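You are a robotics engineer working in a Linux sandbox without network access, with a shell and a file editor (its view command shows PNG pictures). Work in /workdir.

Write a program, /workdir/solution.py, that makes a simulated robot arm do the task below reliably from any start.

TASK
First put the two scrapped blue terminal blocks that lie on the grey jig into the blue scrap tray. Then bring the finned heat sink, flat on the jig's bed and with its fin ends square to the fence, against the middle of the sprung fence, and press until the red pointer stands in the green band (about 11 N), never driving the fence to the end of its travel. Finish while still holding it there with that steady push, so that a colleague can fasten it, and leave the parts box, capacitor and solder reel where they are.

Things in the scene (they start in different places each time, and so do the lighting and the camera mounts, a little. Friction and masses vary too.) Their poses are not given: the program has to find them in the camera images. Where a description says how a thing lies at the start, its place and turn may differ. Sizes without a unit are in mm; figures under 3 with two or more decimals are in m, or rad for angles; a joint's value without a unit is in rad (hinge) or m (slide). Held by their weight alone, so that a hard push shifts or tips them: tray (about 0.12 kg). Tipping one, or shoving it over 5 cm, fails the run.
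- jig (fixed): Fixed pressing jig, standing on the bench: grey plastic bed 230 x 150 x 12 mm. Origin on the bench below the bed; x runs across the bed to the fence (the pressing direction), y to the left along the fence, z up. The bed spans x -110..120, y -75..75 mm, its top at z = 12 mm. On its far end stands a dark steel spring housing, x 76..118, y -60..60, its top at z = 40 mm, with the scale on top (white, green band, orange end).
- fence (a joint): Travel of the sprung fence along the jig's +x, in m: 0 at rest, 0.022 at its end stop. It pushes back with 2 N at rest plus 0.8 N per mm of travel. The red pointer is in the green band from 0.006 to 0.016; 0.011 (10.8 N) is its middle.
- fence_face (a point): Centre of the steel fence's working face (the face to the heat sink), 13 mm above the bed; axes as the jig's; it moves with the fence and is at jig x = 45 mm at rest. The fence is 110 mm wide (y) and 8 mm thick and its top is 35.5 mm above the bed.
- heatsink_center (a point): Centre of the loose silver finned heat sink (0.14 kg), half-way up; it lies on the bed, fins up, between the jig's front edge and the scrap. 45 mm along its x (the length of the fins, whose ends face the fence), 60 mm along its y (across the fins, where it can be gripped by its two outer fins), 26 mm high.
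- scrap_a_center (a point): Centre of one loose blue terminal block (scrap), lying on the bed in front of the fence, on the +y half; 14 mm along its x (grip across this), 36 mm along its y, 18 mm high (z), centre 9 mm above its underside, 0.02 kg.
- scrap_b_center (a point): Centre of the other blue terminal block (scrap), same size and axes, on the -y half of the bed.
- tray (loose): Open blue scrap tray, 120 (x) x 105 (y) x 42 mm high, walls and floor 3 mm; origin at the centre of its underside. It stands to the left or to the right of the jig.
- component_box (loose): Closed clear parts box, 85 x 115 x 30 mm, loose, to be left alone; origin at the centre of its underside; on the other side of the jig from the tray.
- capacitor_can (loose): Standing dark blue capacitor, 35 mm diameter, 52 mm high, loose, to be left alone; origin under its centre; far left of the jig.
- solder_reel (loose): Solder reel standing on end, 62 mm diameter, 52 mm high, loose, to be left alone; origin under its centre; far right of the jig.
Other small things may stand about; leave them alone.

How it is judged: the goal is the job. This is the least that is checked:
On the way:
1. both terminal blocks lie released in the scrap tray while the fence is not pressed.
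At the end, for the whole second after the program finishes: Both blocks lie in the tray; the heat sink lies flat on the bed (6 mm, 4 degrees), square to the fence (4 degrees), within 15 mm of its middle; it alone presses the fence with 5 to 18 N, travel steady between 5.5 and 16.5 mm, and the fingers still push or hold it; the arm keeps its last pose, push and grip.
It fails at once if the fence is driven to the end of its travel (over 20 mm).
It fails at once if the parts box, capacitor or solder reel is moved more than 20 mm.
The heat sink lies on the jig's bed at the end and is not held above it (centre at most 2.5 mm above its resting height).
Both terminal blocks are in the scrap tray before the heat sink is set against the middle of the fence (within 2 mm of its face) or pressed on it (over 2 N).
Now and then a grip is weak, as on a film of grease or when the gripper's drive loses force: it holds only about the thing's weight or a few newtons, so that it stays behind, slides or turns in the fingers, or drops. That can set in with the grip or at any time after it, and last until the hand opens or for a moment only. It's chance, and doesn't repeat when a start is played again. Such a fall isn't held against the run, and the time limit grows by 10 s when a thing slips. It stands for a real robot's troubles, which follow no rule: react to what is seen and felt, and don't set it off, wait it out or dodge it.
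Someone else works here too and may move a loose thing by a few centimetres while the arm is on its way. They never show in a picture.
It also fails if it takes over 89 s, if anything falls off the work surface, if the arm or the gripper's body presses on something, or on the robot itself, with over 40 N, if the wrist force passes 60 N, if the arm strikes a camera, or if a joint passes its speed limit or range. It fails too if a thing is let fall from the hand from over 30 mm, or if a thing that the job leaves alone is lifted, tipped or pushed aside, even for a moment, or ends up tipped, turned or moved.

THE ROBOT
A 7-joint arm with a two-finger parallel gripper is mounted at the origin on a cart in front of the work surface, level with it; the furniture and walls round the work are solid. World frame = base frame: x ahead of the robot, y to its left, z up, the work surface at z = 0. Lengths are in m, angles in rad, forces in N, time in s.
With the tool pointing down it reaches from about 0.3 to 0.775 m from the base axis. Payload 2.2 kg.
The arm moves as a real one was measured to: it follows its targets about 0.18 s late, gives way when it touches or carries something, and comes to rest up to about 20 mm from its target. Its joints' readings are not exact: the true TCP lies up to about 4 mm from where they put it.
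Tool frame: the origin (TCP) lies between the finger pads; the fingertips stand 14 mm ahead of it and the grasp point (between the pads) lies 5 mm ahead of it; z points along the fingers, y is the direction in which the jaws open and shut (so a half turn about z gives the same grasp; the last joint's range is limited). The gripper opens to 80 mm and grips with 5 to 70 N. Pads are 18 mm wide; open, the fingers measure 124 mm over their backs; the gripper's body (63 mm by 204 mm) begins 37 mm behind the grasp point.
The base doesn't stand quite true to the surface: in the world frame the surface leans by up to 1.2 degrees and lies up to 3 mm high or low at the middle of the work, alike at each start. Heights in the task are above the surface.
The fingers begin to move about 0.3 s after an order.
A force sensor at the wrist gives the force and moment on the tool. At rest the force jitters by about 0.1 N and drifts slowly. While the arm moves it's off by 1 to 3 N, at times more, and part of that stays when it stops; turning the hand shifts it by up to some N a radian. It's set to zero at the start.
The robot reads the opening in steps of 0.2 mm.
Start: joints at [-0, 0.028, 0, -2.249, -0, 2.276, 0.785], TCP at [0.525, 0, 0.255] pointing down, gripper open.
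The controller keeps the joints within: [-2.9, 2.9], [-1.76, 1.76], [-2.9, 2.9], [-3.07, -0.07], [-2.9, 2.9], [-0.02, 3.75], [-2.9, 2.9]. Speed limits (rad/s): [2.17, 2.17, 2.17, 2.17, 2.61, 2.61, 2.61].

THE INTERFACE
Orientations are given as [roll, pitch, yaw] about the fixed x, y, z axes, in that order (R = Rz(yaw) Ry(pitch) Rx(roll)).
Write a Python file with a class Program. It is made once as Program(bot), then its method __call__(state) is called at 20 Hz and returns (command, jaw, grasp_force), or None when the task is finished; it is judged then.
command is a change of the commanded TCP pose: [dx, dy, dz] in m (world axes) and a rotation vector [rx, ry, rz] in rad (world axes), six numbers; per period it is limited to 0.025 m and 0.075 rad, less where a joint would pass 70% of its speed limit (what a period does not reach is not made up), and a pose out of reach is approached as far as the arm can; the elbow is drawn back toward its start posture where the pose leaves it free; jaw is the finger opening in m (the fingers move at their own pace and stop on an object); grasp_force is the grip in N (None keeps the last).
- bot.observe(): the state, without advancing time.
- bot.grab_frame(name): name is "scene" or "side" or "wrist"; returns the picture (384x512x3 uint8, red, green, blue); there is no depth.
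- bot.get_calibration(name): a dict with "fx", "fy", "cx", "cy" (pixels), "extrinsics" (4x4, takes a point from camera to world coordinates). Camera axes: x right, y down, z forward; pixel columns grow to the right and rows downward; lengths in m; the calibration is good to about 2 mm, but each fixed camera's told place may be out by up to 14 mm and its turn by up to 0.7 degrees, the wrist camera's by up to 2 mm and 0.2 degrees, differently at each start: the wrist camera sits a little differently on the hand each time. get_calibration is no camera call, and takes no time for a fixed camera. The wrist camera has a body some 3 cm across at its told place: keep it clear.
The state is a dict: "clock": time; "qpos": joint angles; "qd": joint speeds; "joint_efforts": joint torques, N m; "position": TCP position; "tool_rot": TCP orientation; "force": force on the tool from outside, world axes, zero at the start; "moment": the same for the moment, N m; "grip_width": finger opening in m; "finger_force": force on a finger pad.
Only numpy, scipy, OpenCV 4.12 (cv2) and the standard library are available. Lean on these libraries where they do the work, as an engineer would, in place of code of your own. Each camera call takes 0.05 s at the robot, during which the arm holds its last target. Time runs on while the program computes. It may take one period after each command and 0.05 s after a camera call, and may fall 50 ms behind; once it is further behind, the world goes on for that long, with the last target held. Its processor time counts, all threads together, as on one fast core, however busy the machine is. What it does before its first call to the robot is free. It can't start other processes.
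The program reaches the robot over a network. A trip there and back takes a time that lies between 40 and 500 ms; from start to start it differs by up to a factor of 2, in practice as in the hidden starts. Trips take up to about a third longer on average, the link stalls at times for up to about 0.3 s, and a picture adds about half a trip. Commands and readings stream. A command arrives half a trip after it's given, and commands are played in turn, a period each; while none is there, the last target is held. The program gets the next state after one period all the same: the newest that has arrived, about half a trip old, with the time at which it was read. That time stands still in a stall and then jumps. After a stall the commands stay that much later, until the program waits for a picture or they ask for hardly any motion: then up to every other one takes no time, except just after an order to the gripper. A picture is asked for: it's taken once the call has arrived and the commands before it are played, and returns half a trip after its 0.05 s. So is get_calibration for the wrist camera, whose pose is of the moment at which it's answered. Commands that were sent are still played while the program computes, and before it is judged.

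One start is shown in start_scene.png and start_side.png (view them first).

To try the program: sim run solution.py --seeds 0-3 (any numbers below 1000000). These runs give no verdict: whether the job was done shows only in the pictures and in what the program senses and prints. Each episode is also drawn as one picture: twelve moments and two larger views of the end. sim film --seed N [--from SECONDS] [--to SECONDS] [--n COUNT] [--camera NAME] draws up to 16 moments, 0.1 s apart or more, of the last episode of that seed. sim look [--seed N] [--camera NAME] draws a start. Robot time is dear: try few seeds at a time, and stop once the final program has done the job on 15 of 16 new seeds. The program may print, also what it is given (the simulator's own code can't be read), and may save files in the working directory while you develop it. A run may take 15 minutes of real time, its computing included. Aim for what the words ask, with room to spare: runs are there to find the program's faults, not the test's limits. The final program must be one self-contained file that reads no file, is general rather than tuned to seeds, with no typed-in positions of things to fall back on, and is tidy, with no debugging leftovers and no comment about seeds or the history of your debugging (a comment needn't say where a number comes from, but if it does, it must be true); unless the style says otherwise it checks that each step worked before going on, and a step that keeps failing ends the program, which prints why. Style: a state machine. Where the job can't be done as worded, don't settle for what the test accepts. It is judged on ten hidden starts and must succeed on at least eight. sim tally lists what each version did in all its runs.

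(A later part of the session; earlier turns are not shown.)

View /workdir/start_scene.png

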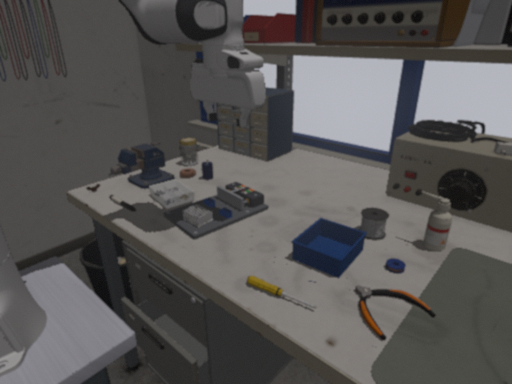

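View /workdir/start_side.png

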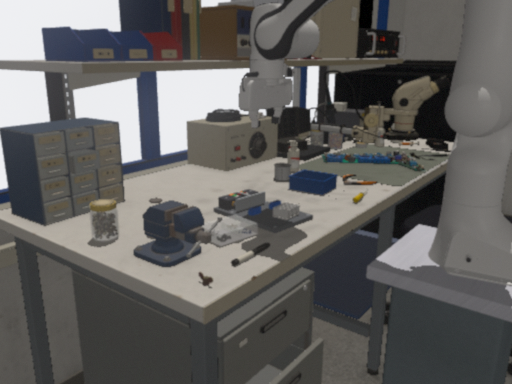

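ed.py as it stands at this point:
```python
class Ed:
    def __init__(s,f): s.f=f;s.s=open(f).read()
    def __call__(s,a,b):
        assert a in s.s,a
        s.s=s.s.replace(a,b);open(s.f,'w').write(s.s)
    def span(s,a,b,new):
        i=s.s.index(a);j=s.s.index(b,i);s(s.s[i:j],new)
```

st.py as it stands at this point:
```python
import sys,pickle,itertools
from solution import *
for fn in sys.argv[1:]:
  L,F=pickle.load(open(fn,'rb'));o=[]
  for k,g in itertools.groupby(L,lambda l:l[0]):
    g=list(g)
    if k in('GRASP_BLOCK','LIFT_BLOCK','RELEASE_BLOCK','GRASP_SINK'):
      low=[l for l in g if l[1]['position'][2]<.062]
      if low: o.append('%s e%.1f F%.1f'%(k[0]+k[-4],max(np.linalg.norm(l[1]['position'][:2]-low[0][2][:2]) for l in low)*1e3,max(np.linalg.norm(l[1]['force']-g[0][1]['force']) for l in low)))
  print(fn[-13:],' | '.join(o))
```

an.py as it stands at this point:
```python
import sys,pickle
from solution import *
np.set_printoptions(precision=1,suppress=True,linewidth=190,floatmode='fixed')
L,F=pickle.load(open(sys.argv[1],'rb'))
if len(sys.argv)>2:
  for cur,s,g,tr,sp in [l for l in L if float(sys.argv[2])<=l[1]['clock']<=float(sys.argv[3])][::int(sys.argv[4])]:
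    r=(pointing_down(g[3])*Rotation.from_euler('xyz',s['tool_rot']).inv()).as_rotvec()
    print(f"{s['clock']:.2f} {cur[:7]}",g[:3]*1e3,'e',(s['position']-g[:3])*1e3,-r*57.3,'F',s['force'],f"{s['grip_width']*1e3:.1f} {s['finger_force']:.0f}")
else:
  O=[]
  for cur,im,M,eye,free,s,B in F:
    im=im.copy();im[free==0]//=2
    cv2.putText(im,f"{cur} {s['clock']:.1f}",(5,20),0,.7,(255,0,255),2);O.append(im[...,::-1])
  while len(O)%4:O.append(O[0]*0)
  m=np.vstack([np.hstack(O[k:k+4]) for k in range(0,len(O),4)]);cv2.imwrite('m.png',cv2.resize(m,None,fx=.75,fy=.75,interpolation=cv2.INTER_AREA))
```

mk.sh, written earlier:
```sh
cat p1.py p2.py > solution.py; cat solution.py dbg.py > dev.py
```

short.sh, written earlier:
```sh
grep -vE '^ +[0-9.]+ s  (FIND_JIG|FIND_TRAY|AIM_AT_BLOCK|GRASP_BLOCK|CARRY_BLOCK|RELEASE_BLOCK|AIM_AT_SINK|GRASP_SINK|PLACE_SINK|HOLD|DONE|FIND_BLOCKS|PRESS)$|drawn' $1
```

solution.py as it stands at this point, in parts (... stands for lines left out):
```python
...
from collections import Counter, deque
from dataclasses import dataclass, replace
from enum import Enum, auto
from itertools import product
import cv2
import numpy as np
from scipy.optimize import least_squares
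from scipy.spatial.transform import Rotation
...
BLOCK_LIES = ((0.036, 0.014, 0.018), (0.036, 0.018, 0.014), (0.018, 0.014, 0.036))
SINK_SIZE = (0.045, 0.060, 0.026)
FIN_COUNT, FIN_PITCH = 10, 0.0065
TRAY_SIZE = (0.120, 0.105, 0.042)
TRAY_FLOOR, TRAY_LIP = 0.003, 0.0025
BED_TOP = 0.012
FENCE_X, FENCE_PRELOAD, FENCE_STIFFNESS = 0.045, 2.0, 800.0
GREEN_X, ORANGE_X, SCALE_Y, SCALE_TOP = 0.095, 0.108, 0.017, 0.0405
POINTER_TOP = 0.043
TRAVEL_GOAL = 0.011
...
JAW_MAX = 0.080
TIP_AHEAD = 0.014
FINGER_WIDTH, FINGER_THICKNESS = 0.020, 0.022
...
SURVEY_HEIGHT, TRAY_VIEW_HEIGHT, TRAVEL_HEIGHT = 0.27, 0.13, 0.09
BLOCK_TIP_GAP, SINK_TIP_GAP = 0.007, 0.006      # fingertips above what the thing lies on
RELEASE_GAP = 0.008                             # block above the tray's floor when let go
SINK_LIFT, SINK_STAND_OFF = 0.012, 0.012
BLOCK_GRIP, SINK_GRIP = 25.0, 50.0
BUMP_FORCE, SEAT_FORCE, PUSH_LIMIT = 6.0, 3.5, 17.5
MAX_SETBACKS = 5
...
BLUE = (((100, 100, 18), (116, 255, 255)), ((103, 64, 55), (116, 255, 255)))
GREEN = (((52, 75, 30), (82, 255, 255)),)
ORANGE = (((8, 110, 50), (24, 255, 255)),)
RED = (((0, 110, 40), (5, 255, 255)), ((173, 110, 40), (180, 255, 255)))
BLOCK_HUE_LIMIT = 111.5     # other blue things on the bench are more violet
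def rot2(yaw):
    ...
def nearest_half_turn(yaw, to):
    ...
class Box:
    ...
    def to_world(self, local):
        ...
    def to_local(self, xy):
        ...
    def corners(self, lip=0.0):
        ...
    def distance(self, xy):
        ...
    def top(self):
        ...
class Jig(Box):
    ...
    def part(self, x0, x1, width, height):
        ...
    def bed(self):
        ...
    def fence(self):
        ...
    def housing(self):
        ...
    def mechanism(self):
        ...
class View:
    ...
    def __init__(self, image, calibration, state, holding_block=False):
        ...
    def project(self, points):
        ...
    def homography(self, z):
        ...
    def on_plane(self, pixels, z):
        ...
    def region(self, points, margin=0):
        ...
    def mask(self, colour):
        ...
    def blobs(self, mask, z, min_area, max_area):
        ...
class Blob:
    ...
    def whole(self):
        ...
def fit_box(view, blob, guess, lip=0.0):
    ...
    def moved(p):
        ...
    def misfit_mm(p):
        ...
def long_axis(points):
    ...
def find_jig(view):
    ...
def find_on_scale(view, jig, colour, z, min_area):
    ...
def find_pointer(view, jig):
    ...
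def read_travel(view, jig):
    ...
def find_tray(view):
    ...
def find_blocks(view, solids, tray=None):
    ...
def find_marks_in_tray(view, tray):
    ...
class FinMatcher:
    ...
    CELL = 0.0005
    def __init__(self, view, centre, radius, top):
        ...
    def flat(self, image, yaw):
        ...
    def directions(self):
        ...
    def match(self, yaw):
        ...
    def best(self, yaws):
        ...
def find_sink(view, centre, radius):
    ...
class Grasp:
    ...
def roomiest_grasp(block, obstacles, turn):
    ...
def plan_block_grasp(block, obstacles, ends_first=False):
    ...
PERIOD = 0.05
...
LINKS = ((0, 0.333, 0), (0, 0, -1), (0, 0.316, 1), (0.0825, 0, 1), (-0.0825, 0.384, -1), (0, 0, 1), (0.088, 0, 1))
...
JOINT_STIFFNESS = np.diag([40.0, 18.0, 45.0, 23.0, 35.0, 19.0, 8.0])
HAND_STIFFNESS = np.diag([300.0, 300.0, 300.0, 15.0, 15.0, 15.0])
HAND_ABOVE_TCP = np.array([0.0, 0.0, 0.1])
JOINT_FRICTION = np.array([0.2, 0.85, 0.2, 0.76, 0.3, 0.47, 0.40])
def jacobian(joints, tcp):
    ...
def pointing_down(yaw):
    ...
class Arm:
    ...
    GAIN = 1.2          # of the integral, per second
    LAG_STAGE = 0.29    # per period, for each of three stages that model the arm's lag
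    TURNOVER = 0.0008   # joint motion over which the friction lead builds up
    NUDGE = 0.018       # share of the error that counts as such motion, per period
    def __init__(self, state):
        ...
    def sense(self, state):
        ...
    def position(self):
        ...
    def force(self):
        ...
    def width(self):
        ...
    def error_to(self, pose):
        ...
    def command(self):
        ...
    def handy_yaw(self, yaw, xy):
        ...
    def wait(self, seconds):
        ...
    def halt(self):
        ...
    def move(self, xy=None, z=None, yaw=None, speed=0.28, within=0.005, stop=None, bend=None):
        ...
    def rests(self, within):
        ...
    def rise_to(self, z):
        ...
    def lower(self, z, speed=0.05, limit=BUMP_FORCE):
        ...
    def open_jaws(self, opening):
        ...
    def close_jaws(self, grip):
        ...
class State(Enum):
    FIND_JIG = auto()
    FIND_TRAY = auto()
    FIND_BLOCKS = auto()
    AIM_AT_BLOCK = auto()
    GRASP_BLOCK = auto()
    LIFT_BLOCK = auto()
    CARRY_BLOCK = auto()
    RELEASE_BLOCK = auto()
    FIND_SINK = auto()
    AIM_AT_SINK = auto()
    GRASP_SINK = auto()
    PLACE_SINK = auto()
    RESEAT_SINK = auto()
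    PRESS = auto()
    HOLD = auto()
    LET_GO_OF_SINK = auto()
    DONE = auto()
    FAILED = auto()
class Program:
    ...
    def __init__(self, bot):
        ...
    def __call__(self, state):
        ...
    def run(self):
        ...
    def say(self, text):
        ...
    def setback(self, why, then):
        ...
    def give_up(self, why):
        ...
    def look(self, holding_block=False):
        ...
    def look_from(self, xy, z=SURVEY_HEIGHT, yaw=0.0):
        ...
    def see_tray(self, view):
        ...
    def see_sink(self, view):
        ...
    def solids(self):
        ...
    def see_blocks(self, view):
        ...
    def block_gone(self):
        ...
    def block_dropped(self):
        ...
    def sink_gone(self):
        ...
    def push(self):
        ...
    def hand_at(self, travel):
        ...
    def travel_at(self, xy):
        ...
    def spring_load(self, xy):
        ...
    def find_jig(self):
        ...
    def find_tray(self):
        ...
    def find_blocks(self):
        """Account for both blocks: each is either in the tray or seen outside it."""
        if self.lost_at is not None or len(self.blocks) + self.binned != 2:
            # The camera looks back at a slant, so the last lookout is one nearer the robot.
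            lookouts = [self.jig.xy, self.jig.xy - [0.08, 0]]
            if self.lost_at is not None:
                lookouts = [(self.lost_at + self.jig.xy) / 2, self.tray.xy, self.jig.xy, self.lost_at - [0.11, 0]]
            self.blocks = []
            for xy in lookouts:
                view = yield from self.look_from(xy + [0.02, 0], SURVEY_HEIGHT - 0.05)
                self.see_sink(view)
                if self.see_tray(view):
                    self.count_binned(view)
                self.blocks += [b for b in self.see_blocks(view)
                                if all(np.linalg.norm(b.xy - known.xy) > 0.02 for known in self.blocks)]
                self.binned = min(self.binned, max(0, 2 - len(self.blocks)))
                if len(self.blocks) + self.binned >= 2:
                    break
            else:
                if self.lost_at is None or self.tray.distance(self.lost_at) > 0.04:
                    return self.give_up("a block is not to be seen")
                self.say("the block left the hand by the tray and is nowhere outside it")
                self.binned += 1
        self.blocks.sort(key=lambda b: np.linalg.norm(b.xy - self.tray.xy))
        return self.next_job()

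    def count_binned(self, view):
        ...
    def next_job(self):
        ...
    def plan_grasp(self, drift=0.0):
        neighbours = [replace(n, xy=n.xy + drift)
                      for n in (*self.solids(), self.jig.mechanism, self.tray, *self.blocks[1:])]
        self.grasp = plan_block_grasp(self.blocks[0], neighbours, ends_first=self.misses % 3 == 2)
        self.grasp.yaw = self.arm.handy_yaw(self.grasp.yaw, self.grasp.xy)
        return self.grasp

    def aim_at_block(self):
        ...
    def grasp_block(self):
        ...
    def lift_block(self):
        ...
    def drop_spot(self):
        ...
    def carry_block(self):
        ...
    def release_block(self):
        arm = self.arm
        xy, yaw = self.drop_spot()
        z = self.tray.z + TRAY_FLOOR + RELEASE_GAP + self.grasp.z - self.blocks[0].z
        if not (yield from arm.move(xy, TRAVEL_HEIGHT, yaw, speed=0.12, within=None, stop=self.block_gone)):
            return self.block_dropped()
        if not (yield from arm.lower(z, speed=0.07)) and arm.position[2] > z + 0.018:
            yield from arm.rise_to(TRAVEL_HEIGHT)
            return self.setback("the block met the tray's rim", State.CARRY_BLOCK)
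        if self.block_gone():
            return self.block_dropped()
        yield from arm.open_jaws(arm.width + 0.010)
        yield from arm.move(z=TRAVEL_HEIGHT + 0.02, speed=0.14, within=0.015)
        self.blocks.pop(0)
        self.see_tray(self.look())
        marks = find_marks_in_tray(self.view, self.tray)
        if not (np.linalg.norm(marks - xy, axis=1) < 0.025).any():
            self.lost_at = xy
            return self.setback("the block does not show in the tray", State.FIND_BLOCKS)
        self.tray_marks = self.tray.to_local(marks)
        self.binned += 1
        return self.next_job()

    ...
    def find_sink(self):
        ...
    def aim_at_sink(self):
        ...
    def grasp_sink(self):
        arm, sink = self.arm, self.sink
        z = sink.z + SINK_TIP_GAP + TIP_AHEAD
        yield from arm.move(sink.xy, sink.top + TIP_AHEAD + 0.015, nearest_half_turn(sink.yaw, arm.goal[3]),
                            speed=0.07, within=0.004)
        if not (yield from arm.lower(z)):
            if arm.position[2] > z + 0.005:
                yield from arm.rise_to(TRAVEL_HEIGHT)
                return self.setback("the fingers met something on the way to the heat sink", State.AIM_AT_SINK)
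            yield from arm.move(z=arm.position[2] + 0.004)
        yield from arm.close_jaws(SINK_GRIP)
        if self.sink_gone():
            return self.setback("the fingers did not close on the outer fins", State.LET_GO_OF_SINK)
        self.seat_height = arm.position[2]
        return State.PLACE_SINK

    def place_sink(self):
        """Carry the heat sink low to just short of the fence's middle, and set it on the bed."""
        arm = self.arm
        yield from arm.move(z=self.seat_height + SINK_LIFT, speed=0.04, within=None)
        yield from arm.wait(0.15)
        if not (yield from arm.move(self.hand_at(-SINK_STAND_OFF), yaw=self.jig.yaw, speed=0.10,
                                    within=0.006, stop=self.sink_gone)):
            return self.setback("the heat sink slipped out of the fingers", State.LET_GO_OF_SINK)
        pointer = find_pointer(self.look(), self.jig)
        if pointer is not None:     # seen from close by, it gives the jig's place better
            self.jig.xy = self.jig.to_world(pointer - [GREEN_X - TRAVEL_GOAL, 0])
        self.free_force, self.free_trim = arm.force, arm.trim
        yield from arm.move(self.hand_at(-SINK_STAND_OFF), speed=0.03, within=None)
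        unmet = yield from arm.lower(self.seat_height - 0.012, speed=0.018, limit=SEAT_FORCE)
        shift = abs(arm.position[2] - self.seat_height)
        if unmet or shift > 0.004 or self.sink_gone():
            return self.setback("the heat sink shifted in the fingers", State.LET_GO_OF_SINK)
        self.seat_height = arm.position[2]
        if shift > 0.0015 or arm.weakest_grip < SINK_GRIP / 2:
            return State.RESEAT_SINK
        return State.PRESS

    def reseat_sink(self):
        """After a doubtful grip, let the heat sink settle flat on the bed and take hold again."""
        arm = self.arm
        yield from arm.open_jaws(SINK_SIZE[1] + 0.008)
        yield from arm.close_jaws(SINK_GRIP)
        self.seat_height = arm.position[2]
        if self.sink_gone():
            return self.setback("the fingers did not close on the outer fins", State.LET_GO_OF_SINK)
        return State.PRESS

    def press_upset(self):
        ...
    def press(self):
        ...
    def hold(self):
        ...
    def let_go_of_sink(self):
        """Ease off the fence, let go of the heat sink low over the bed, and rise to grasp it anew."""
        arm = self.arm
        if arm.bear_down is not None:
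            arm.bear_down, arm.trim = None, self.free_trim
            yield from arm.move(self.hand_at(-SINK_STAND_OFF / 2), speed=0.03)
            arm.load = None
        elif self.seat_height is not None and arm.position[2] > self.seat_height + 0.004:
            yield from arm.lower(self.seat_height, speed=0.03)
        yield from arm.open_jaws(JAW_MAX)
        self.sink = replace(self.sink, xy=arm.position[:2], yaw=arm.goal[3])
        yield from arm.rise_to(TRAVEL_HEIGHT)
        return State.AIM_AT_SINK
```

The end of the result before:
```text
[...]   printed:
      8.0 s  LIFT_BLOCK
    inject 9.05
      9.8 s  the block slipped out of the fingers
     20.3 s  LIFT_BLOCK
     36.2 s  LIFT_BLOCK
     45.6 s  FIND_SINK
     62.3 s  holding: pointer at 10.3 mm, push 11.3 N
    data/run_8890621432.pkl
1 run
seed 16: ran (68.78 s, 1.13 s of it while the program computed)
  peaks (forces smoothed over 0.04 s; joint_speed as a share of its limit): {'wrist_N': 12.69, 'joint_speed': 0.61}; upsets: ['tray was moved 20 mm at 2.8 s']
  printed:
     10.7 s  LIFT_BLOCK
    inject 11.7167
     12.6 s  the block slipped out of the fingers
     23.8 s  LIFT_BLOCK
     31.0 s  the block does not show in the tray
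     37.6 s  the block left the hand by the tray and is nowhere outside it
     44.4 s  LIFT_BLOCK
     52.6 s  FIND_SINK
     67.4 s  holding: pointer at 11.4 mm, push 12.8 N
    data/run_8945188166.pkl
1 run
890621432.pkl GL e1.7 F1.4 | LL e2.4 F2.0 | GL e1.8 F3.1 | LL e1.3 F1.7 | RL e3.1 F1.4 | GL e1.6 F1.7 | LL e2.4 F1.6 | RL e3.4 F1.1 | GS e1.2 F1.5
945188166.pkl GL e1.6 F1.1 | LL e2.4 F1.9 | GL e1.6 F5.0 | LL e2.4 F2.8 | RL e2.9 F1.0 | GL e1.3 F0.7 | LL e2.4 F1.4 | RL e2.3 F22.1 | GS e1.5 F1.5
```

```bash
cd /workdir; python3 - <<'E'
from ed import Ed
r=Ed('p2.py')
r.span("        self.blocks.pop(0)\n","        self.binned += 1\n        return self.next_job()",'''        screws_up = self.blocks.pop(0).size == BLOCK_LIES[0]    # a tumbled block may show no marks
        self.see_tray(self.look())
        marks = find_marks_in_tray(self.view, self.tray)
        self.tray_marks = self.tray.to_local(np.vstack([marks, xy]))
        if self.tray.distance(xy) > 0 or screws_up and not (np.linalg.norm(marks - xy, axis=1) < 0.025).any():
            self.lost_at = xy
            return self.setback("the block does not show in the tray", State.FIND_BLOCKS)
''')
r("elif self.seat_height is not None and arm.position","elif not self.sink_gone() and arm.position")
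r('''        if self.sink_gone():
            return self.setback("the fingers did not close on the outer fins", State.LET_GO_OF_SINK)
        self.seat_height = arm.position[2]
        return State.PLACE''','''        self.seat_height = arm.position[2]
        if self.sink_gone():
            return self.setback("the fingers did not close on the outer fins", State.LET_GO_OF_SINK)
        return State.PLACE''')
E
sh mk.sh; sed -i 's/GRASP_BLOCK|/GRASP_BLOCK|LIFT_BLOCK|FIND_SINK|/' short.sh
cat > inj2.py <<'E'

_Q=Program
class Program(_Q):
    on=False;fired=False
    def __call__(s,st):
        c=super().__call__(st)
        if c is None: return c
        if not s.fired and (s.cur==WHEN and (WHEN!='PRESS' or s.push()>7)): s.fired=s.on=True;print('inject',st['clock'])
        if c[1]>0: s.on=False
        return c[0],c[1],5 if s.on else c[2]
E
(sed 's/ends_first=self.misses % 3 == 2/ends_first=True/' dev.py; cat inj2.py; echo "WHEN='PLACE_SINK'") > inj_a.py; (cat dev.py inj2.py; echo "WHEN='PRESS'") > inj_b.py
(sim run inj_a.py --seeds 18; sim run inj_b.py --seeds 74) > out.txt; sh short.sh out.txt; python3 st.py $(grep -o 'data/run.*pkl' out.txt|uniq); python3 an.py $(grep -o 'data/run.*pkl' out.txt|head -1)
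```

View /workdir/m.png

```bash
cd /workdir; awk 'length>118{print FILENAME": "FNR}' solution.py; python3 -m pyflakes solution.py; sed -n '/^class Arm/,$p' solution.py
```

```text
seed 18: ran (54.18 s, 0.42 s of it while the program computed)
  peaks (forces smoothed over 0.04 s; joint_speed as a share of its limit): {'wrist_N': 12.24, 'joint_speed': 0.56}; upsets: ['tray was moved 35 mm at 3.4 s']
  printed:
    inject 42.2833
     46.7 s  RESEAT_SINK
     52.8 s  holding: pointer at 10.8 mm, push 12.2 N
    data/run_9022277986.pkl
1 run
seed 74: ran (61.09 s, 0.45 s of it while the program computed)
  peaks (forces smoothed over 0.04 s; joint_speed as a share of its limit): {'wrist_N': 11.59, 'joint_speed': 0.63}
  printed:
    inject 44.6
     44.7 s  the heat sink slipped or jammed while pressing
     44.7 s  LET_GO_OF_SINK
     59.7 s  holding: pointer at 10.6 mm, push 11.6 N
    data/run_9068689260.pkl
1 run
022277986.pkl GL e1.2 F3.3 | LL e2.8 F2.6 | RL e3.0 F1.3 | GL e1.6 F3.6 | LL e2.4 F1.7 | RL e3.7 F1.3 | GS e1.1 F4.5
068689260.pkl GL e1.4 F1.1 | LL e2.2 F1.1 | RL e2.8 F1.1 | GL e1.2 F1.7 | LL e3.0 F1.5 | RL e2.8 F1.0 | GS e1.1 F2.1 | GS e1.4 F1.3
```

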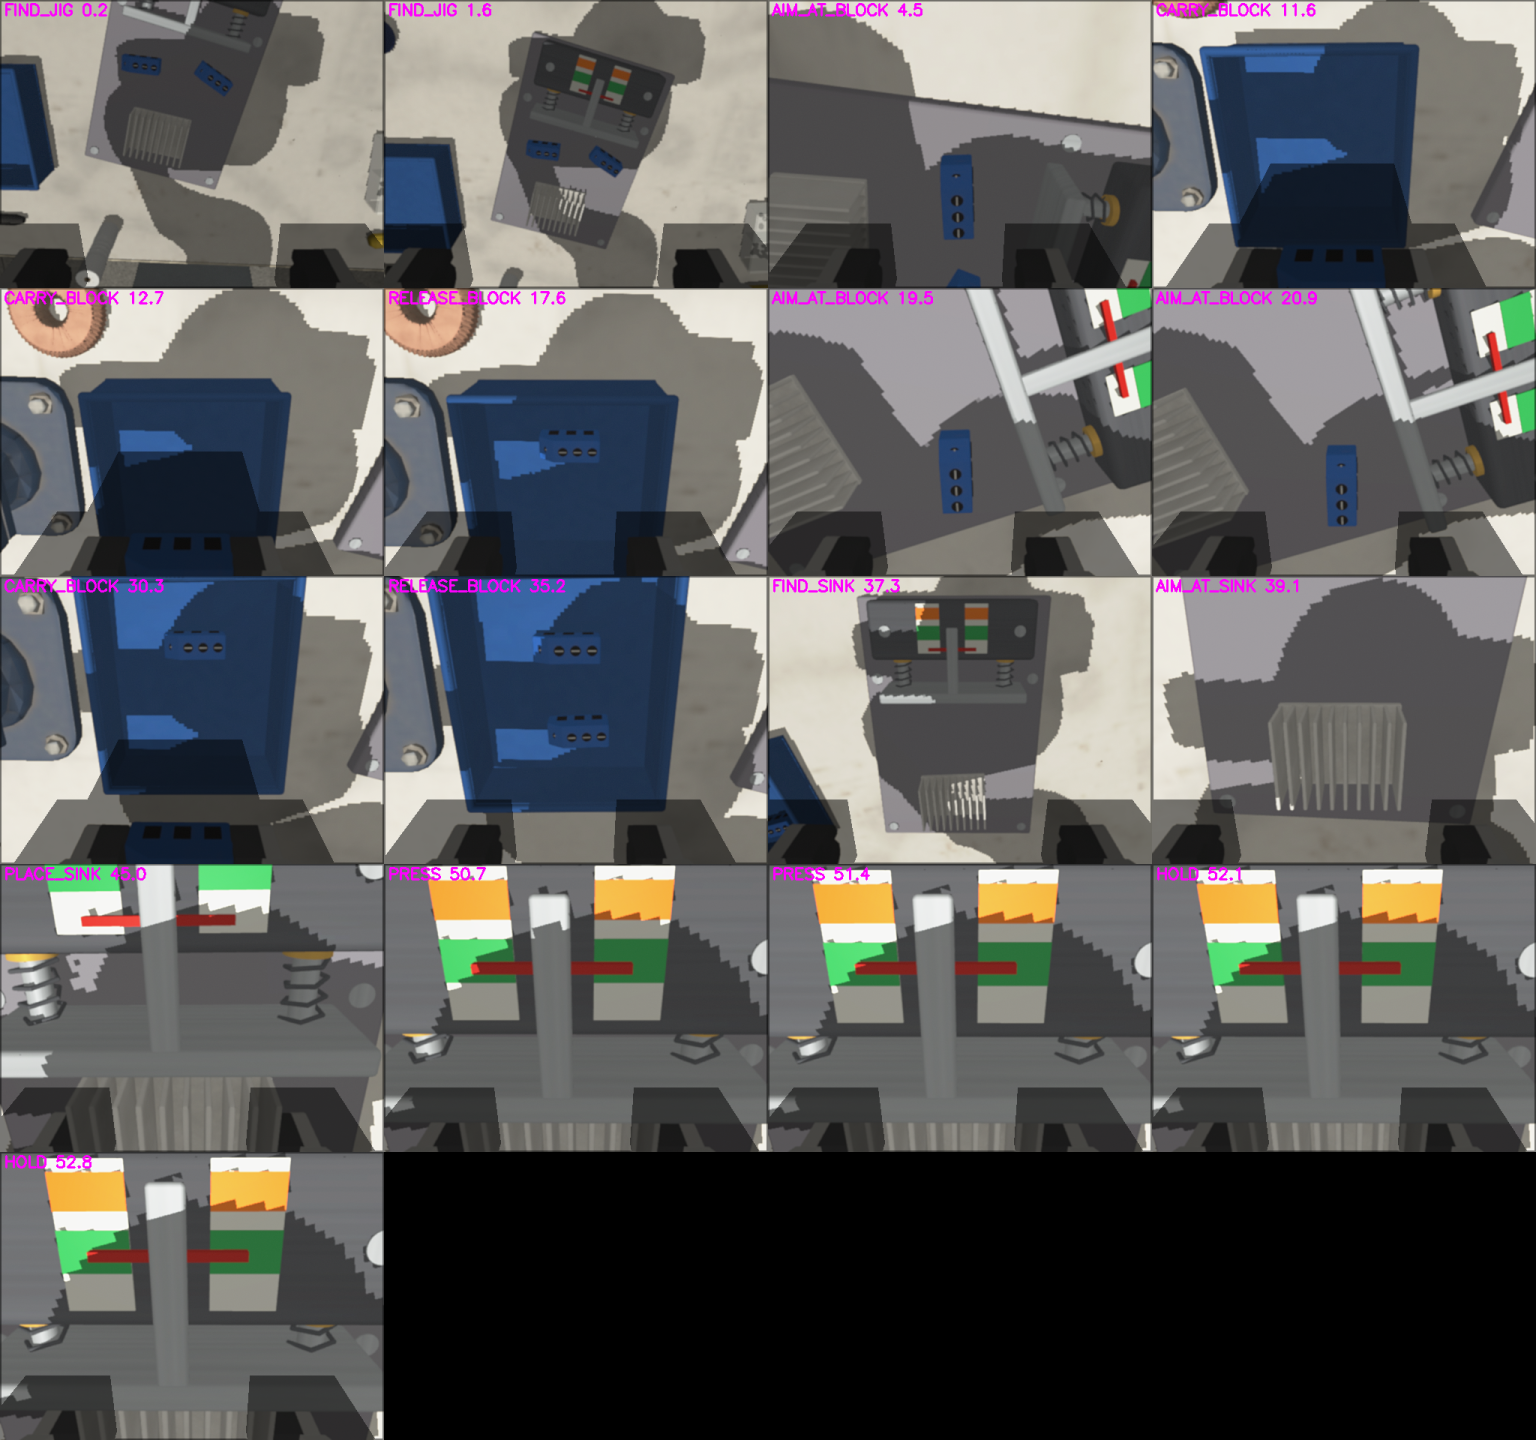

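```text
class Arm:
    """Makes the downward-pointing tool follow a goal (x, y, z, yaw).

    The target sent is the goal, plus a lead against joint friction and expected
    load, plus the integral of the remaining error. The moves are generators of commands.
    """
    GAIN = 1.2          # of the integral, per second
    LAG_STAGE = 0.29    # per period, for each of three stages that model the arm's lag
    TURNOVER = 0.0008   # joint motion over which the friction lead builds up
    NUDGE = 0.018       # share of the error that counts as such motion, per period

    def __init__(self, state):
        self.state = state
        self.stale = 0
        self.sent_position = np.array(state["position"])
        self.sent_rotation = Rotation.from_euler("xyz", state["tool_rot"])
        self.goal = np.append(state["position"], state["tool_rot"][2])
        self.last_goal = self.goal.copy()
        self.lagged = np.tile(self.goal, (3, 1))
        self.trim = np.zeros(6)
        self.error = np.zeros(6)
        self.sliding = np.zeros(7)  # which way each joint is being driven, -1 to 1
        self.forces = deque([np.array(state["force"])], maxlen=4)
        self.jaw, self.grip = JAW_MAX, BLOCK_GRIP
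        self.weakest_grip = 0.0     # least pad force since the jaws closed
        self.bear_down = None       # if set, this upward force reading is held instead of the height
        self.load = None            # if set, gives the level force that the tool must exert at a place

    def sense(self, state):
        self.stale = self.stale + 1 if state["clock"] <= self.state["clock"] else 0
        self.state = state
        self.forces.append(np.array(state["force"]))
        self.weakest_grip = min(self.weakest_grip, state["finger_force"])

    @property
    def position(self):
        return np.array(self.state["position"])

    @property
    def force(self):
        return np.mean(self.forces, axis=0)

    @property
    def width(self):
        return self.state["grip_width"]

    def error_to(self, pose):
        turn = pointing_down(pose[3]) * Rotation.from_euler("xyz", self.state["tool_rot"]).inv()
        return np.concatenate([pose[:3] - self.position, turn.as_rotvec()])

    def command(self):
        """One period of the servo."""
        source = self.goal
        for stage in self.lagged:
            stage += self.LAG_STAGE * (source - stage)
            source = stage
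        if not self.stale:
            # Errors count little along an axis that is on the move, where they are mostly lag.
            behind = np.abs(self.goal - self.lagged[-1])
            level, plumb, turning = np.hypot(*behind[:2]) / 0.003, behind[2] / 0.003, behind[3] / 0.05
            weight = 1 / (1 + np.array([level, level, plumb, level / 4, level / 4, turning]) ** 2)
            bound = np.array([0.008, 0.008, 0.008, 0.03, 0.03, 0.04])
            self.error = np.clip(self.error_to(self.lagged[-1]), -bound, bound) * weight
            if self.bear_down is not None:
                self.error[2] = np.clip(0.0006 * (self.force[2] - self.bear_down), -0.003, 0.003)
            self.trim = np.clip(self.trim + self.GAIN * PERIOD * self.error, -6 * bound, 6 * bound)

        jac = jacobian(self.state["qpos"], self.position)
        step = np.insert(self.goal - self.last_goal, 3, [0, 0]) + self.NUDGE * self.error
        self.last_goal = self.goal.copy()
        self.sliding = np.clip(self.sliding + np.linalg.pinv(jac) @ step / self.TURNOVER, -1, 1)
        hand = jacobian(self.state["qpos"], self.position + HAND_ABOVE_TCP)
        stiffness = JOINT_STIFFNESS + hand.T @ HAND_STIFFNESS @ hand
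        torque = JOINT_FRICTION * self.sliding
        if self.load is not None:
            torque = torque + jac[:2].T @ self.load(self.goal[:2])
        offset = jac @ np.linalg.solve(stiffness, torque) + self.trim

        shift = self.goal[:3] + offset[:3] - self.sent_position
        target = Rotation.from_rotvec(offset[3:]) * pointing_down(self.goal[3])
        turn = (target * self.sent_rotation.inv()).as_rotvec()
        shift /= max(1, np.linalg.norm(shift) / 0.022)
        turn /= max(1, np.linalg.norm(turn) / 0.068)
        self.sent_position += shift
        self.sent_rotation = Rotation.from_rotvec(turn) * self.sent_rotation
        return np.concatenate([shift, turn]), self.jaw, self.grip

    def handy_yaw(self, yaw, xy):
        """Of the two yaws that give the same grasp at xy, the nearer that the last joint allows."""
        yaw = nearest_half_turn(yaw, self.goal[3])
        wrist = yaw - np.arctan2(xy[1], xy[0])
        return yaw + np.pi * (int(wrist < -1.9) - int(wrist > 2.4))

    def wait(self, seconds):
        for _ in range(round(seconds / PERIOD)):
            yield self.command()

    def halt(self):
        """Stay where the arm now is."""
        self.goal[:3] = self.position
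        self.lagged[:] = self.goal

    def move(self, xy=None, z=None, yaw=None, speed=0.28, within=0.005, stop=None, bend=None):
        """Glide to a pose and, unless `within` is None, come to rest that near to it.

        The path is straight, or curves toward the place `bend`.
        Returns False if stop() came true on the way; the arm is then halted.
        """
        start, end = self.goal.copy(), self.goal.copy()
        for axes, value in ((slice(2), xy), (2, z), (3, yaw)):
            if value is not None:
                end[axes] = value
        middle = (start + end) / 2
        if bend is not None:
            middle[:2] = bend
        length = np.linalg.norm((middle - start)[:3]) + np.linalg.norm((end - middle)[:3])
        turn = abs(end[3] - start[3])
        seconds = max(1.5 * length / speed, np.sqrt(6 * length / 1.2), 1.5 * turn / 1.25, 0.2)
        steps = int(np.ceil(seconds / PERIOD))
        done = calm = 0
        while done < steps + (0 if within is None else 40) and calm < 2:
            if stop is not None and stop():
                self.halt()
                return False
            if stop is None or self.stale < 2:      # a guarded move waits for fresh readings
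                done += 1
            u = min(done / steps, 1)
            u = u * u * (3 - 2 * u)
            self.goal = (1 - u) ** 2 * start + 2 * u * (1 - u) * middle + u ** 2 * end
            yield self.command()
            calm = calm + 1 if done > steps + 2 and self.rests(within) else 0
        return True

    def rests(self, within):
        error = self.error_to(self.goal)
        return (not self.stale and np.abs(self.state["qd"])[:6].max() < 0.025
                and np.linalg.norm(error[:3] * [1, 1, 0.6]) < within
                and np.linalg.norm(error[3:]) < 0.008 + 5 * within)

    def rise_to(self, z):
        if self.goal[2] < z - 0.001:
            yield from self.move(z=z, speed=0.12, within=None)
            yield from self.wait(0.15)

    def lower(self, z, speed=0.05, limit=BUMP_FORCE):
        """Go straight down. Returns False if something was met on the way."""
        free = self.force[2]
        return (yield from self.move(z=z, speed=speed, within=0.0025,
                                     stop=lambda: self.forces[-1][2] - free > limit))

    def open_jaws(self, opening):
        self.jaw = opening
        for _ in range(30):
            if abs(self.width - opening) < 0.0015:
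                return
            yield self.command()

    def close_jaws(self, grip):
        """Close until the fingers have moved and stopped again."""
        self.jaw, self.grip = 0.0, grip
        opening, widths = self.width, deque(maxlen=4)
        for _ in range(40):
            yield self.command()
            if not self.stale and self.width < opening - 0.001:
                widths.append(self.width)
            if len(widths) == widths.maxlen and np.ptp(widths) < 0.0003:
                break
        self.weakest_grip = self.state["finger_force"]


# ----------------------------------------------------------- state machine

class State(Enum):
    FIND_JIG = auto()
    FIND_TRAY = auto()
    FIND_BLOCKS = auto()
    AIM_AT_BLOCK = auto()
    GRASP_BLOCK = auto()
    LIFT_BLOCK = auto()
    CARRY_BLOCK = auto()
    RELEASE_BLOCK = auto()
    FIND_SINK = auto()
    AIM_AT_SINK = auto()
    GRASP_SINK = auto()
    PLACE_SINK = auto()
    RESEAT_SINK = auto()
    PRESS = auto()
    HOLD = auto()
    LET_GO_OF_SINK = auto()
    DONE = auto()
    FAILED = auto()


class Program:
    """Each state is the method of its name: it yields commands and returns the next state."""

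    def __init__(self, bot):
        self.bot = bot
        self.arm = self.view = None
        self.jig = self.tray = self.sink = self.grasp = None
        self.blocks = []                    # blocks outside the tray, the next to be taken first
        self.binned = 0
        self.misses = 0                     # failed grasps in a row
        self.tray_marks = np.zeros((0, 2))  # where blocks show in the tray, in its frame
        self.lost_at = None                 # where a block last left the hand unseen
        self.free_force = None              # force reading with the heat sink held clear
        self.free_trim = None               # the servo's trim at that moment
        self.seat_height = None
        self.setbacks = Counter()
        self.commands = self.run()

    def __call__(self, state):
        if self.arm is None:
            self.arm = Arm(state)
        self.arm.sense(state)
        return next(self.commands, None)

    def run(self):
        state = State.FIND_JIG
        while state not in (State.DONE, State.FAILED):
            self.say(state.name)
            state = yield from getattr(self, state.name.lower())()
        self.say(state.name)

    # Helpers

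    def say(self, text):
        print(f"{self.arm.state['clock']:5.1f} s  {text}")

    def setback(self, why, then):
        """Go on to state `then`, unless the same thing keeps going wrong."""
        self.setbacks[why] += 1
        if self.setbacks[why] >= MAX_SETBACKS:
            return self.give_up(f"{why}, {MAX_SETBACKS} times")
        self.say(why)
        return then

    def give_up(self, why):
        self.say(f"giving up: {why}")
        return State.FAILED

    def look(self, holding_block=False):
        image = self.bot.grab_frame("wrist")
        calibration = self.bot.get_calibration("wrist")
        self.arm.sense(self.bot.observe())
        self.view = View(image, calibration, self.arm.state, holding_block)
        return self.view

    def look_from(self, xy, z=SURVEY_HEIGHT, yaw=0.0):
        yield from self.arm.rise_to(TRAVEL_HEIGHT)
        self.arm.jaw = JAW_MAX
        reach = np.linalg.norm(xy)
        yield from self.arm.move(xy * np.clip(reach, 0.35, 0.68) / reach, z, yaw, within=0.015)
        return self.look()

    def see_tray(self, view):
        """Update the tray's pose if the picture shows it."""
        tray = find_tray(view)
        if tray is not None:
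            tray.yaw = nearest_half_turn(tray.yaw, self.tray.yaw if self.tray else 0.0)
            self.tray = tray
        return tray is not None

    def see_sink(self, view):
        """Update the heat sink's pose if the picture shows it on the bed."""
        sink = find_sink(view, self.jig.to_world([-0.04, 0]), 0.08)
        self.sink = sink or self.sink
        return sink is not None

    def solids(self):
        return [s for s in (self.jig.bed, self.jig.fence, self.jig.housing, self.sink) if s is not None]

    def see_blocks(self, view):
        """The blocks in a picture that are on or by the jig, or near where one was lost."""
        return [b for b in find_blocks(view, self.solids(), self.tray)
                if self.jig.bed.distance(b.xy) < 0.02
                or self.lost_at is not None and np.linalg.norm(b.xy - self.lost_at) < 0.13]

    def block_gone(self):
        return self.arm.width < 0.009

    def block_dropped(self):
        self.lost_at = self.arm.position[:2]
        return self.setback("the block slipped out of the fingers", State.FIND_BLOCKS)

    def sink_gone(self):
        return abs(self.arm.width - SINK_SIZE[1]) > 0.003

    def push(self):
        """The force with which the hand pushes toward the fence."""
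        return (self.free_force - self.arm.force)[:2] @ rot2(self.jig.yaw)[:, 0]

    def hand_at(self, travel):
        """Where the hand is when the heat sink, held at its middle, gives the fence this travel."""
        return self.jig.to_world([FENCE_X - SINK_SIZE[0] / 2 + travel, 0])

    def travel_at(self, xy):
        return self.jig.to_local(xy)[0] - FENCE_X + SINK_SIZE[0] / 2

    def spring_load(self, xy):
        """The force that the fence should take with the hand at xy, its preload eased in."""
        travel = self.travel_at(xy)
        return max(0.0, FENCE_PRELOAD + FENCE_STIFFNESS * travel) * rot2(self.jig.yaw)[:, 0]

    # States: looking round

    def find_jig(self):
        """Look down from above the blocks, if any show from the start pose, then round about."""
        blobs = self.look().blobs(self.view.mask(BLUE), BED_TOP + 0.012, 400e-6, 1600e-6)
        blocks = [b.centre for b in blobs if b.whole]
        centre = np.mean(blocks, axis=0) if blocks else self.arm.position[:2]
        for offset in ((0.06, 0), (0.09, -0.10), (0.09, 0.10), (0.02, 0.2), (0.02, -0.2)):
            self.jig = find_jig((yield from self.look_from(centre + offset)))
            if self.jig is not None:
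                self.see_sink(self.view)
                self.blocks = self.see_blocks(self.view)
                return State.FIND_TRAY
        return self.give_up("the jig's scale is not to be seen")

    def find_tray(self):
        if self.see_tray(self.view):
            return State.FIND_BLOCKS
        for side in (0.14, -0.14, -0.28, 0.28):
            if self.see_tray((yield from self.look_from(self.jig.xy + [0.03, side]))):
                return State.FIND_BLOCKS
        return self.give_up("the tray is not to be seen")

    def find_blocks(self):
        """Account for both blocks: each is either in the tray or seen outside it."""
        if self.lost_at is not None or len(self.blocks) + self.binned != 2:
            # The camera looks back at a slant, so the last lookout is one nearer the robot.
            lookouts = [self.jig.xy, self.jig.xy - [0.08, 0]]
            if self.lost_at is not None:
                lookouts = [(self.lost_at + self.jig.xy) / 2, self.tray.xy, self.jig.xy, self.lost_at - [0.11, 0]]
            self.blocks = []
            for xy in lookouts:
                view = yield from self.look_from(xy + [0.02, 0], SURVEY_HEIGHT - 0.05)
                self.see_sink(view)
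                if self.see_tray(view):
                    self.count_binned(view)
                self.blocks += [b for b in self.see_blocks(view)
                                if all(np.linalg.norm(b.xy - known.xy) > 0.02 for known in self.blocks)]
                self.binned = min(self.binned, max(0, 2 - len(self.blocks)))
                if len(self.blocks) + self.binned >= 2:
                    break
            else:
                if self.lost_at is None or self.tray.distance(self.lost_at) > 0.04:
                    return self.give_up("a block is not to be seen")
                self.say("the block left the hand by the tray and is nowhere outside it")
                self.binned += 1
        self.blocks.sort(key=lambda b: np.linalg.norm(b.xy - self.tray.xy))
        return self.next_job()

    def count_binned(self, view):
        """Count the blocks that show in the tray. The marks of one lie within its length."""
        marks = find_marks_in_tray(view, self.tray)
        if len(marks) >= 2:
            self.tray_marks = self.tray.to_local(marks)
            spread = np.linalg.norm(marks[:, None] - marks, axis=2).max()
            self.binned = max(self.binned, 2 if spread > BLOCK_LIES[0][0] else 1)

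    def next_job(self):
        if self.blocks:
            return State.AIM_AT_BLOCK
        return State.FIND_SINK if self.binned >= 2 else State.FIND_BLOCKS

    # States: the blocks

    def plan_grasp(self, drift=0.0):
        neighbours = [replace(n, xy=n.xy + drift)
                      for n in (*self.solids(), self.jig.mechanism, self.tray, *self.blocks[1:])]
        self.grasp = plan_block_grasp(self.blocks[0], neighbours, ends_first=self.misses % 3 == 2)
        self.grasp.yaw = self.arm.handy_yaw(self.grasp.yaw, self.grasp.xy)
        return self.grasp

    def aim_at_block(self):
        """Hover over the block, looking along it, until a fresh picture agrees with where the hand is."""
        arm, block = self.arm, self.blocks[0]
        surveyed, grasp = block.xy, self.plan_grasp()
        for within in (0.008, 0.004, 0.004, 0.004):
            arm.jaw = grasp.opening
            yield from arm.move(grasp.xy, max(TRAVEL_HEIGHT - 0.01, grasp.z + 0.045),
                                arm.handy_yaw(block.yaw, block.xy), within=within)
            seen = [b for b in self.see_blocks(self.look()) if np.linalg.norm(b.xy - grasp.xy) < 0.05]
            if not seen:
                break
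            block = self.blocks[0] = min(seen, key=lambda b: np.linalg.norm(b.xy - grasp.xy))
            # A small offset from the survey is the arm's own error, and so holds for the neighbours too.
            drift = block.xy - surveyed
            grasp = self.plan_grasp(drift if np.linalg.norm(drift) < 0.012 else 0.0)
            if (min(np.linalg.norm(xy - arm.position[:2]) for xy in (grasp.xy, block.xy)) < 0.006
                    and abs(nearest_half_turn(block.yaw - arm.goal[3], 0)) < 0.2):
                return State.GRASP_BLOCK
        self.blocks = []
        return self.setback("the block is not where it was", State.FIND_BLOCKS)

    def grasp_block(self):
        arm, grasp = self.arm, self.grasp
        self.misses += 1
        arm.jaw = grasp.opening
        yield from arm.move(grasp.xy, arm.goal[2] - 0.010, grasp.yaw, speed=0.04, within=0.0035)
        yield from arm.open_jaws(grasp.opening)
        if not (yield from arm.lower(grasp.z)):
            if arm.position[2] > grasp.z + 0.005:
                yield from arm.rise_to(TRAVEL_HEIGHT)
                return self.setback("the fingers met something on the way to the block", State.AIM_AT_BLOCK)
            yield from arm.move(z=arm.position[2] + 0.002)
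        yield from arm.close_jaws(BLOCK_GRIP)
        if abs(arm.width - grasp.width) > 0.006 or self.block_gone():
            yield from arm.open_jaws(max(grasp.opening, arm.width + 0.006))
            yield from arm.rise_to(TRAVEL_HEIGHT)
            return self.setback("the fingers did not close on the block", State.AIM_AT_BLOCK)
        self.misses = 0
        return State.LIFT_BLOCK

    def lift_block(self):
        """Lift the block clear; if the grip goes weak, put it back and start again."""
        arm = self.arm
        if (yield from arm.move(z=max(TRAVEL_HEIGHT, self.grasp.z + 0.03), speed=0.10, within=None,
                                stop=lambda: self.block_gone() or arm.weakest_grip < BLOCK_GRIP / 4)):
            yield from arm.wait(0.15)
            return State.CARRY_BLOCK
        yield from arm.wait(0.3)
        if self.block_gone():
            return self.block_dropped()
        yield from arm.lower(self.grasp.z)
        yield from arm.open_jaws(self.grasp.opening)
        yield from arm.rise_to(TRAVEL_HEIGHT - 0.01)
        return self.setback("the grip on the block is weak", State.AIM_AT_BLOCK)

    def drop_spot(self):
        """The hand's place and yaw that put the held block in the emptier end of the tray."""
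        yaw = self.arm.handy_yaw(self.tray.yaw, self.tray.xy)
        far_end_taken = len(self.tray_marks) and self.tray_marks[:, 0].mean() > 0
        spot = self.tray.to_world([-0.025 if far_end_taken else 0.025, 0])
        overhang = (self.blocks[0].xy - self.grasp.xy) @ rot2(self.grasp.yaw)[:, 0]
        return spot - overhang * rot2(yaw)[:, 0], yaw

    def carry_block(self):
        """Bring the block over the tray, until a fresh picture agrees with where the hand is."""
        arm = self.arm
        height, bend = TRAY_VIEW_HEIGHT, None
        if self.jig.bed.distance(arm.position[:2]) < 0:     # leave the jig by its side, not over the springs
            bend = self.jig.to_world([-0.025, 0.11 * np.sign(self.jig.to_local(self.tray.xy)[1])])
        for _ in range(6):
            xy, yaw = self.drop_spot()
            if not (yield from arm.move(xy, height, yaw, within=0.008, stop=self.block_gone, bend=bend)):
                return self.block_dropped()
            bend = None
            if not self.see_tray(self.look(holding_block=True)):
                height = min(height + 0.05, SURVEY_HEIGHT)
            elif np.linalg.norm(self.drop_spot()[0] - xy) < 0.015 and abs(self.drop_spot()[1] - yaw) < 0.2:
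                return State.RELEASE_BLOCK
        return self.give_up("the tray cannot be made out from above")

    def release_block(self):
        arm = self.arm
        xy, yaw = self.drop_spot()
        z = self.tray.z + TRAY_FLOOR + RELEASE_GAP + self.grasp.z - self.blocks[0].z
        if not (yield from arm.move(xy, TRAVEL_HEIGHT, yaw, speed=0.12, within=None, stop=self.block_gone)):
            return self.block_dropped()
        if not (yield from arm.lower(z, speed=0.07)) and arm.position[2] > z + 0.018:
            yield from arm.rise_to(TRAVEL_HEIGHT)
            return self.setback("the block met the tray's rim", State.CARRY_BLOCK)
        if self.block_gone():
            return self.block_dropped()
        yield from arm.open_jaws(arm.width + 0.010)
        yield from arm.move(z=TRAVEL_HEIGHT + 0.02, speed=0.14, within=0.015)
        screws_up = self.blocks.pop(0).size == BLOCK_LIES[0]    # a tumbled block may show no marks
        self.see_tray(self.look())
        marks = find_marks_in_tray(self.view, self.tray)
        self.tray_marks = self.tray.to_local(np.vstack([marks, xy]))
        if self.tray.distance(xy) > 0 or screws_up and not (np.linalg.norm(marks - xy, axis=1) < 0.025).any():
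            self.lost_at = xy
            return self.setback("the block does not show in the tray", State.FIND_BLOCKS)
        self.binned += 1
        return self.next_job()

    # States: the heat sink

    def find_sink(self):
        """Look over the whole jig: it must be clear of blocks and the heat sink must be on it."""
        for x, z in ((0.045, 0.20), (0.0, 0.20), (-0.05, 0.16)):
            view = yield from self.look_from(self.jig.to_world([x, 0]), z, self.jig.yaw)
            self.jig = find_jig(view) or self.jig
            found = self.see_sink(view)
            self.blocks = [b for b in self.see_blocks(view) if self.jig.bed.distance(b.xy) < 0]
            if self.blocks:
                self.binned = 2 - len(self.blocks)
                return self.setback("a block is still on the jig", State.AIM_AT_BLOCK)
            if found:
                return State.AIM_AT_SINK
        return self.give_up("the heat sink is not to be seen on the bed")

    def aim_at_sink(self):
        """Hover over the heat sink until a fresh picture agrees with where the hand is."""
        arm = self.arm
        arm.jaw = JAW_MAX
        for _ in range(5):
            yield from arm.move(self.sink.xy, TRAVEL_HEIGHT, arm.handy_yaw(self.sink.yaw, self.sink.xy))
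            sink = find_sink(self.look(), self.sink.xy, 0.045)
            if sink is None:
                break
            self.sink = sink
            if (np.linalg.norm(sink.xy - arm.position[:2]) < 0.008
                    and abs(nearest_half_turn(sink.yaw - arm.goal[3], 0)) < 0.1):
                return State.GRASP_SINK
        return self.setback("the heat sink is not where it was", State.FIND_SINK)

    def grasp_sink(self):
        arm, sink = self.arm, self.sink
        z = sink.z + SINK_TIP_GAP + TIP_AHEAD
        yield from arm.move(sink.xy, sink.top + TIP_AHEAD + 0.015, nearest_half_turn(sink.yaw, arm.goal[3]),
                            speed=0.07, within=0.004)
        if not (yield from arm.lower(z)):
            if arm.position[2] > z + 0.005:
                yield from arm.rise_to(TRAVEL_HEIGHT)
                return self.setback("the fingers met something on the way to the heat sink", State.AIM_AT_SINK)
            yield from arm.move(z=arm.position[2] + 0.004)
        yield from arm.close_jaws(SINK_GRIP)
        self.seat_height = arm.position[2]
        if self.sink_gone():
            return self.setback("the fingers did not close on the outer fins", State.LET_GO_OF_SINK)
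        return State.PLACE_SINK

    def place_sink(self):
        """Carry the heat sink low to just short of the fence's middle, and set it on the bed."""
        arm = self.arm
        yield from arm.move(z=self.seat_height + SINK_LIFT, speed=0.04, within=None)
        yield from arm.wait(0.15)
        if not (yield from arm.move(self.hand_at(-SINK_STAND_OFF), yaw=self.jig.yaw, speed=0.10,
                                    within=0.006, stop=self.sink_gone)):
            return self.setback("the heat sink slipped out of the fingers", State.LET_GO_OF_SINK)
        pointer = find_pointer(self.look(), self.jig)
        if pointer is not None:     # seen from close by, it gives the jig's place better
            self.jig.xy = self.jig.to_world(pointer - [GREEN_X - TRAVEL_GOAL, 0])
        self.free_force, self.free_trim = arm.force, arm.trim
        yield from arm.move(self.hand_at(-SINK_STAND_OFF), speed=0.03, within=None)
        unmet = yield from arm.lower(self.seat_height - 0.012, speed=0.018, limit=SEAT_FORCE)
        shift = abs(arm.position[2] - self.seat_height)
        if unmet or shift > 0.004 or self.sink_gone():
            return self.setback("the heat sink shifted in the fingers", State.LET_GO_OF_SINK)
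        self.seat_height = arm.position[2]
        if shift > 0.0015 or arm.weakest_grip < SINK_GRIP / 2:
            return State.RESEAT_SINK
        return State.PRESS

    def reseat_sink(self):
        """After a doubtful grip, let the heat sink settle flat on the bed and take hold again."""
        arm = self.arm
        yield from arm.open_jaws(SINK_SIZE[1] + 0.008)
        yield from arm.close_jaws(SINK_GRIP)
        self.seat_height = arm.position[2]
        if self.sink_gone():
            return self.setback("the fingers did not close on the outer fins", State.LET_GO_OF_SINK)
        return State.PRESS

    def press_upset(self):
        """The grip is lost or weak, the push is too hard, or the hand sinks or runs ahead."""
        arm = self.arm
        return (self.sink_gone() or arm.state["finger_force"] < SINK_GRIP / 2 or self.push() > PUSH_LIMIT
                or abs(arm.position[2] - self.seat_height) > 0.003
                or self.travel_at(arm.position[:2]) - self.travel_at(arm.lagged[-1, :2]) > 0.006)

    def press(self):
        """Slide the heat sink into the fence, then step until the pointer is in the band's middle."""
        arm = self.arm
        aim = TRAVEL_GOAL - 0.003 if arm.load is None else self.travel_at(arm.goal[:2])
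        arm.bear_down, arm.load = self.free_force[2] + SEAT_FORCE, self.spring_load
        for tolerance in np.linspace(0.0008, 0.002, 7):
            if not (yield from arm.move(self.hand_at(aim), speed=0.014, within=0.003, stop=self.press_upset)):
                return self.setback("the heat sink slipped or jammed while pressing", State.LET_GO_OF_SINK)
            travel = read_travel(self.look(), self.jig)
            if travel is None:
                return self.setback("the pointer cannot be read", State.LET_GO_OF_SINK)
            if self.travel_at(arm.position[:2]) - travel > 0.006:
                return self.setback("the heat sink slides back through the fingers", State.LET_GO_OF_SINK)
            if abs(travel - TRAVEL_GOAL) < tolerance:
                return State.HOLD
            aim += 0.8 * np.clip(TRAVEL_GOAL - travel, -0.005, 0.005)
        return self.setback("the pointer does not settle in the green band", State.LET_GO_OF_SINK)

    def hold(self):
        """Keep the target as it is, as it will be kept at the end, and see that the push lasts."""
        arm = self.arm
        readings = []
        for _ in range(2):
            for _ in range(10):
                yield np.zeros(6), arm.jaw, arm.grip
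            readings.append(read_travel(self.look(), self.jig))
        if (None in readings or np.ptp(readings) > 0.0004 or abs(readings[-1] - TRAVEL_GOAL) > 0.0025
                or self.push() < 5 or self.press_upset()):
            return self.setback("the push is not steady", State.PRESS)
        self.say(f"holding: pointer at {readings[-1] * 1e3:.1f} mm, push {self.push():.1f} N")
        return State.DONE

    def let_go_of_sink(self):
        """Ease off the fence, let go of the heat sink low over the bed, and rise to grasp it anew."""
        arm = self.arm
        if arm.bear_down is not None:
            arm.bear_down, arm.trim = None, self.free_trim
            yield from arm.move(self.hand_at(-SINK_STAND_OFF / 2), speed=0.03)
            arm.load = None
        elif not self.sink_gone() and arm.position[2] > self.seat_height + 0.004:
            yield from arm.lower(self.seat_height, speed=0.03)
        yield from arm.open_jaws(JAW_MAX)
        self.sink = replace(self.sink, xy=arm.position[:2], yaw=arm.goal[3])
        yield from arm.rise_to(TRAVEL_HEIGHT)
        return State.AIM_AT_SINK
```

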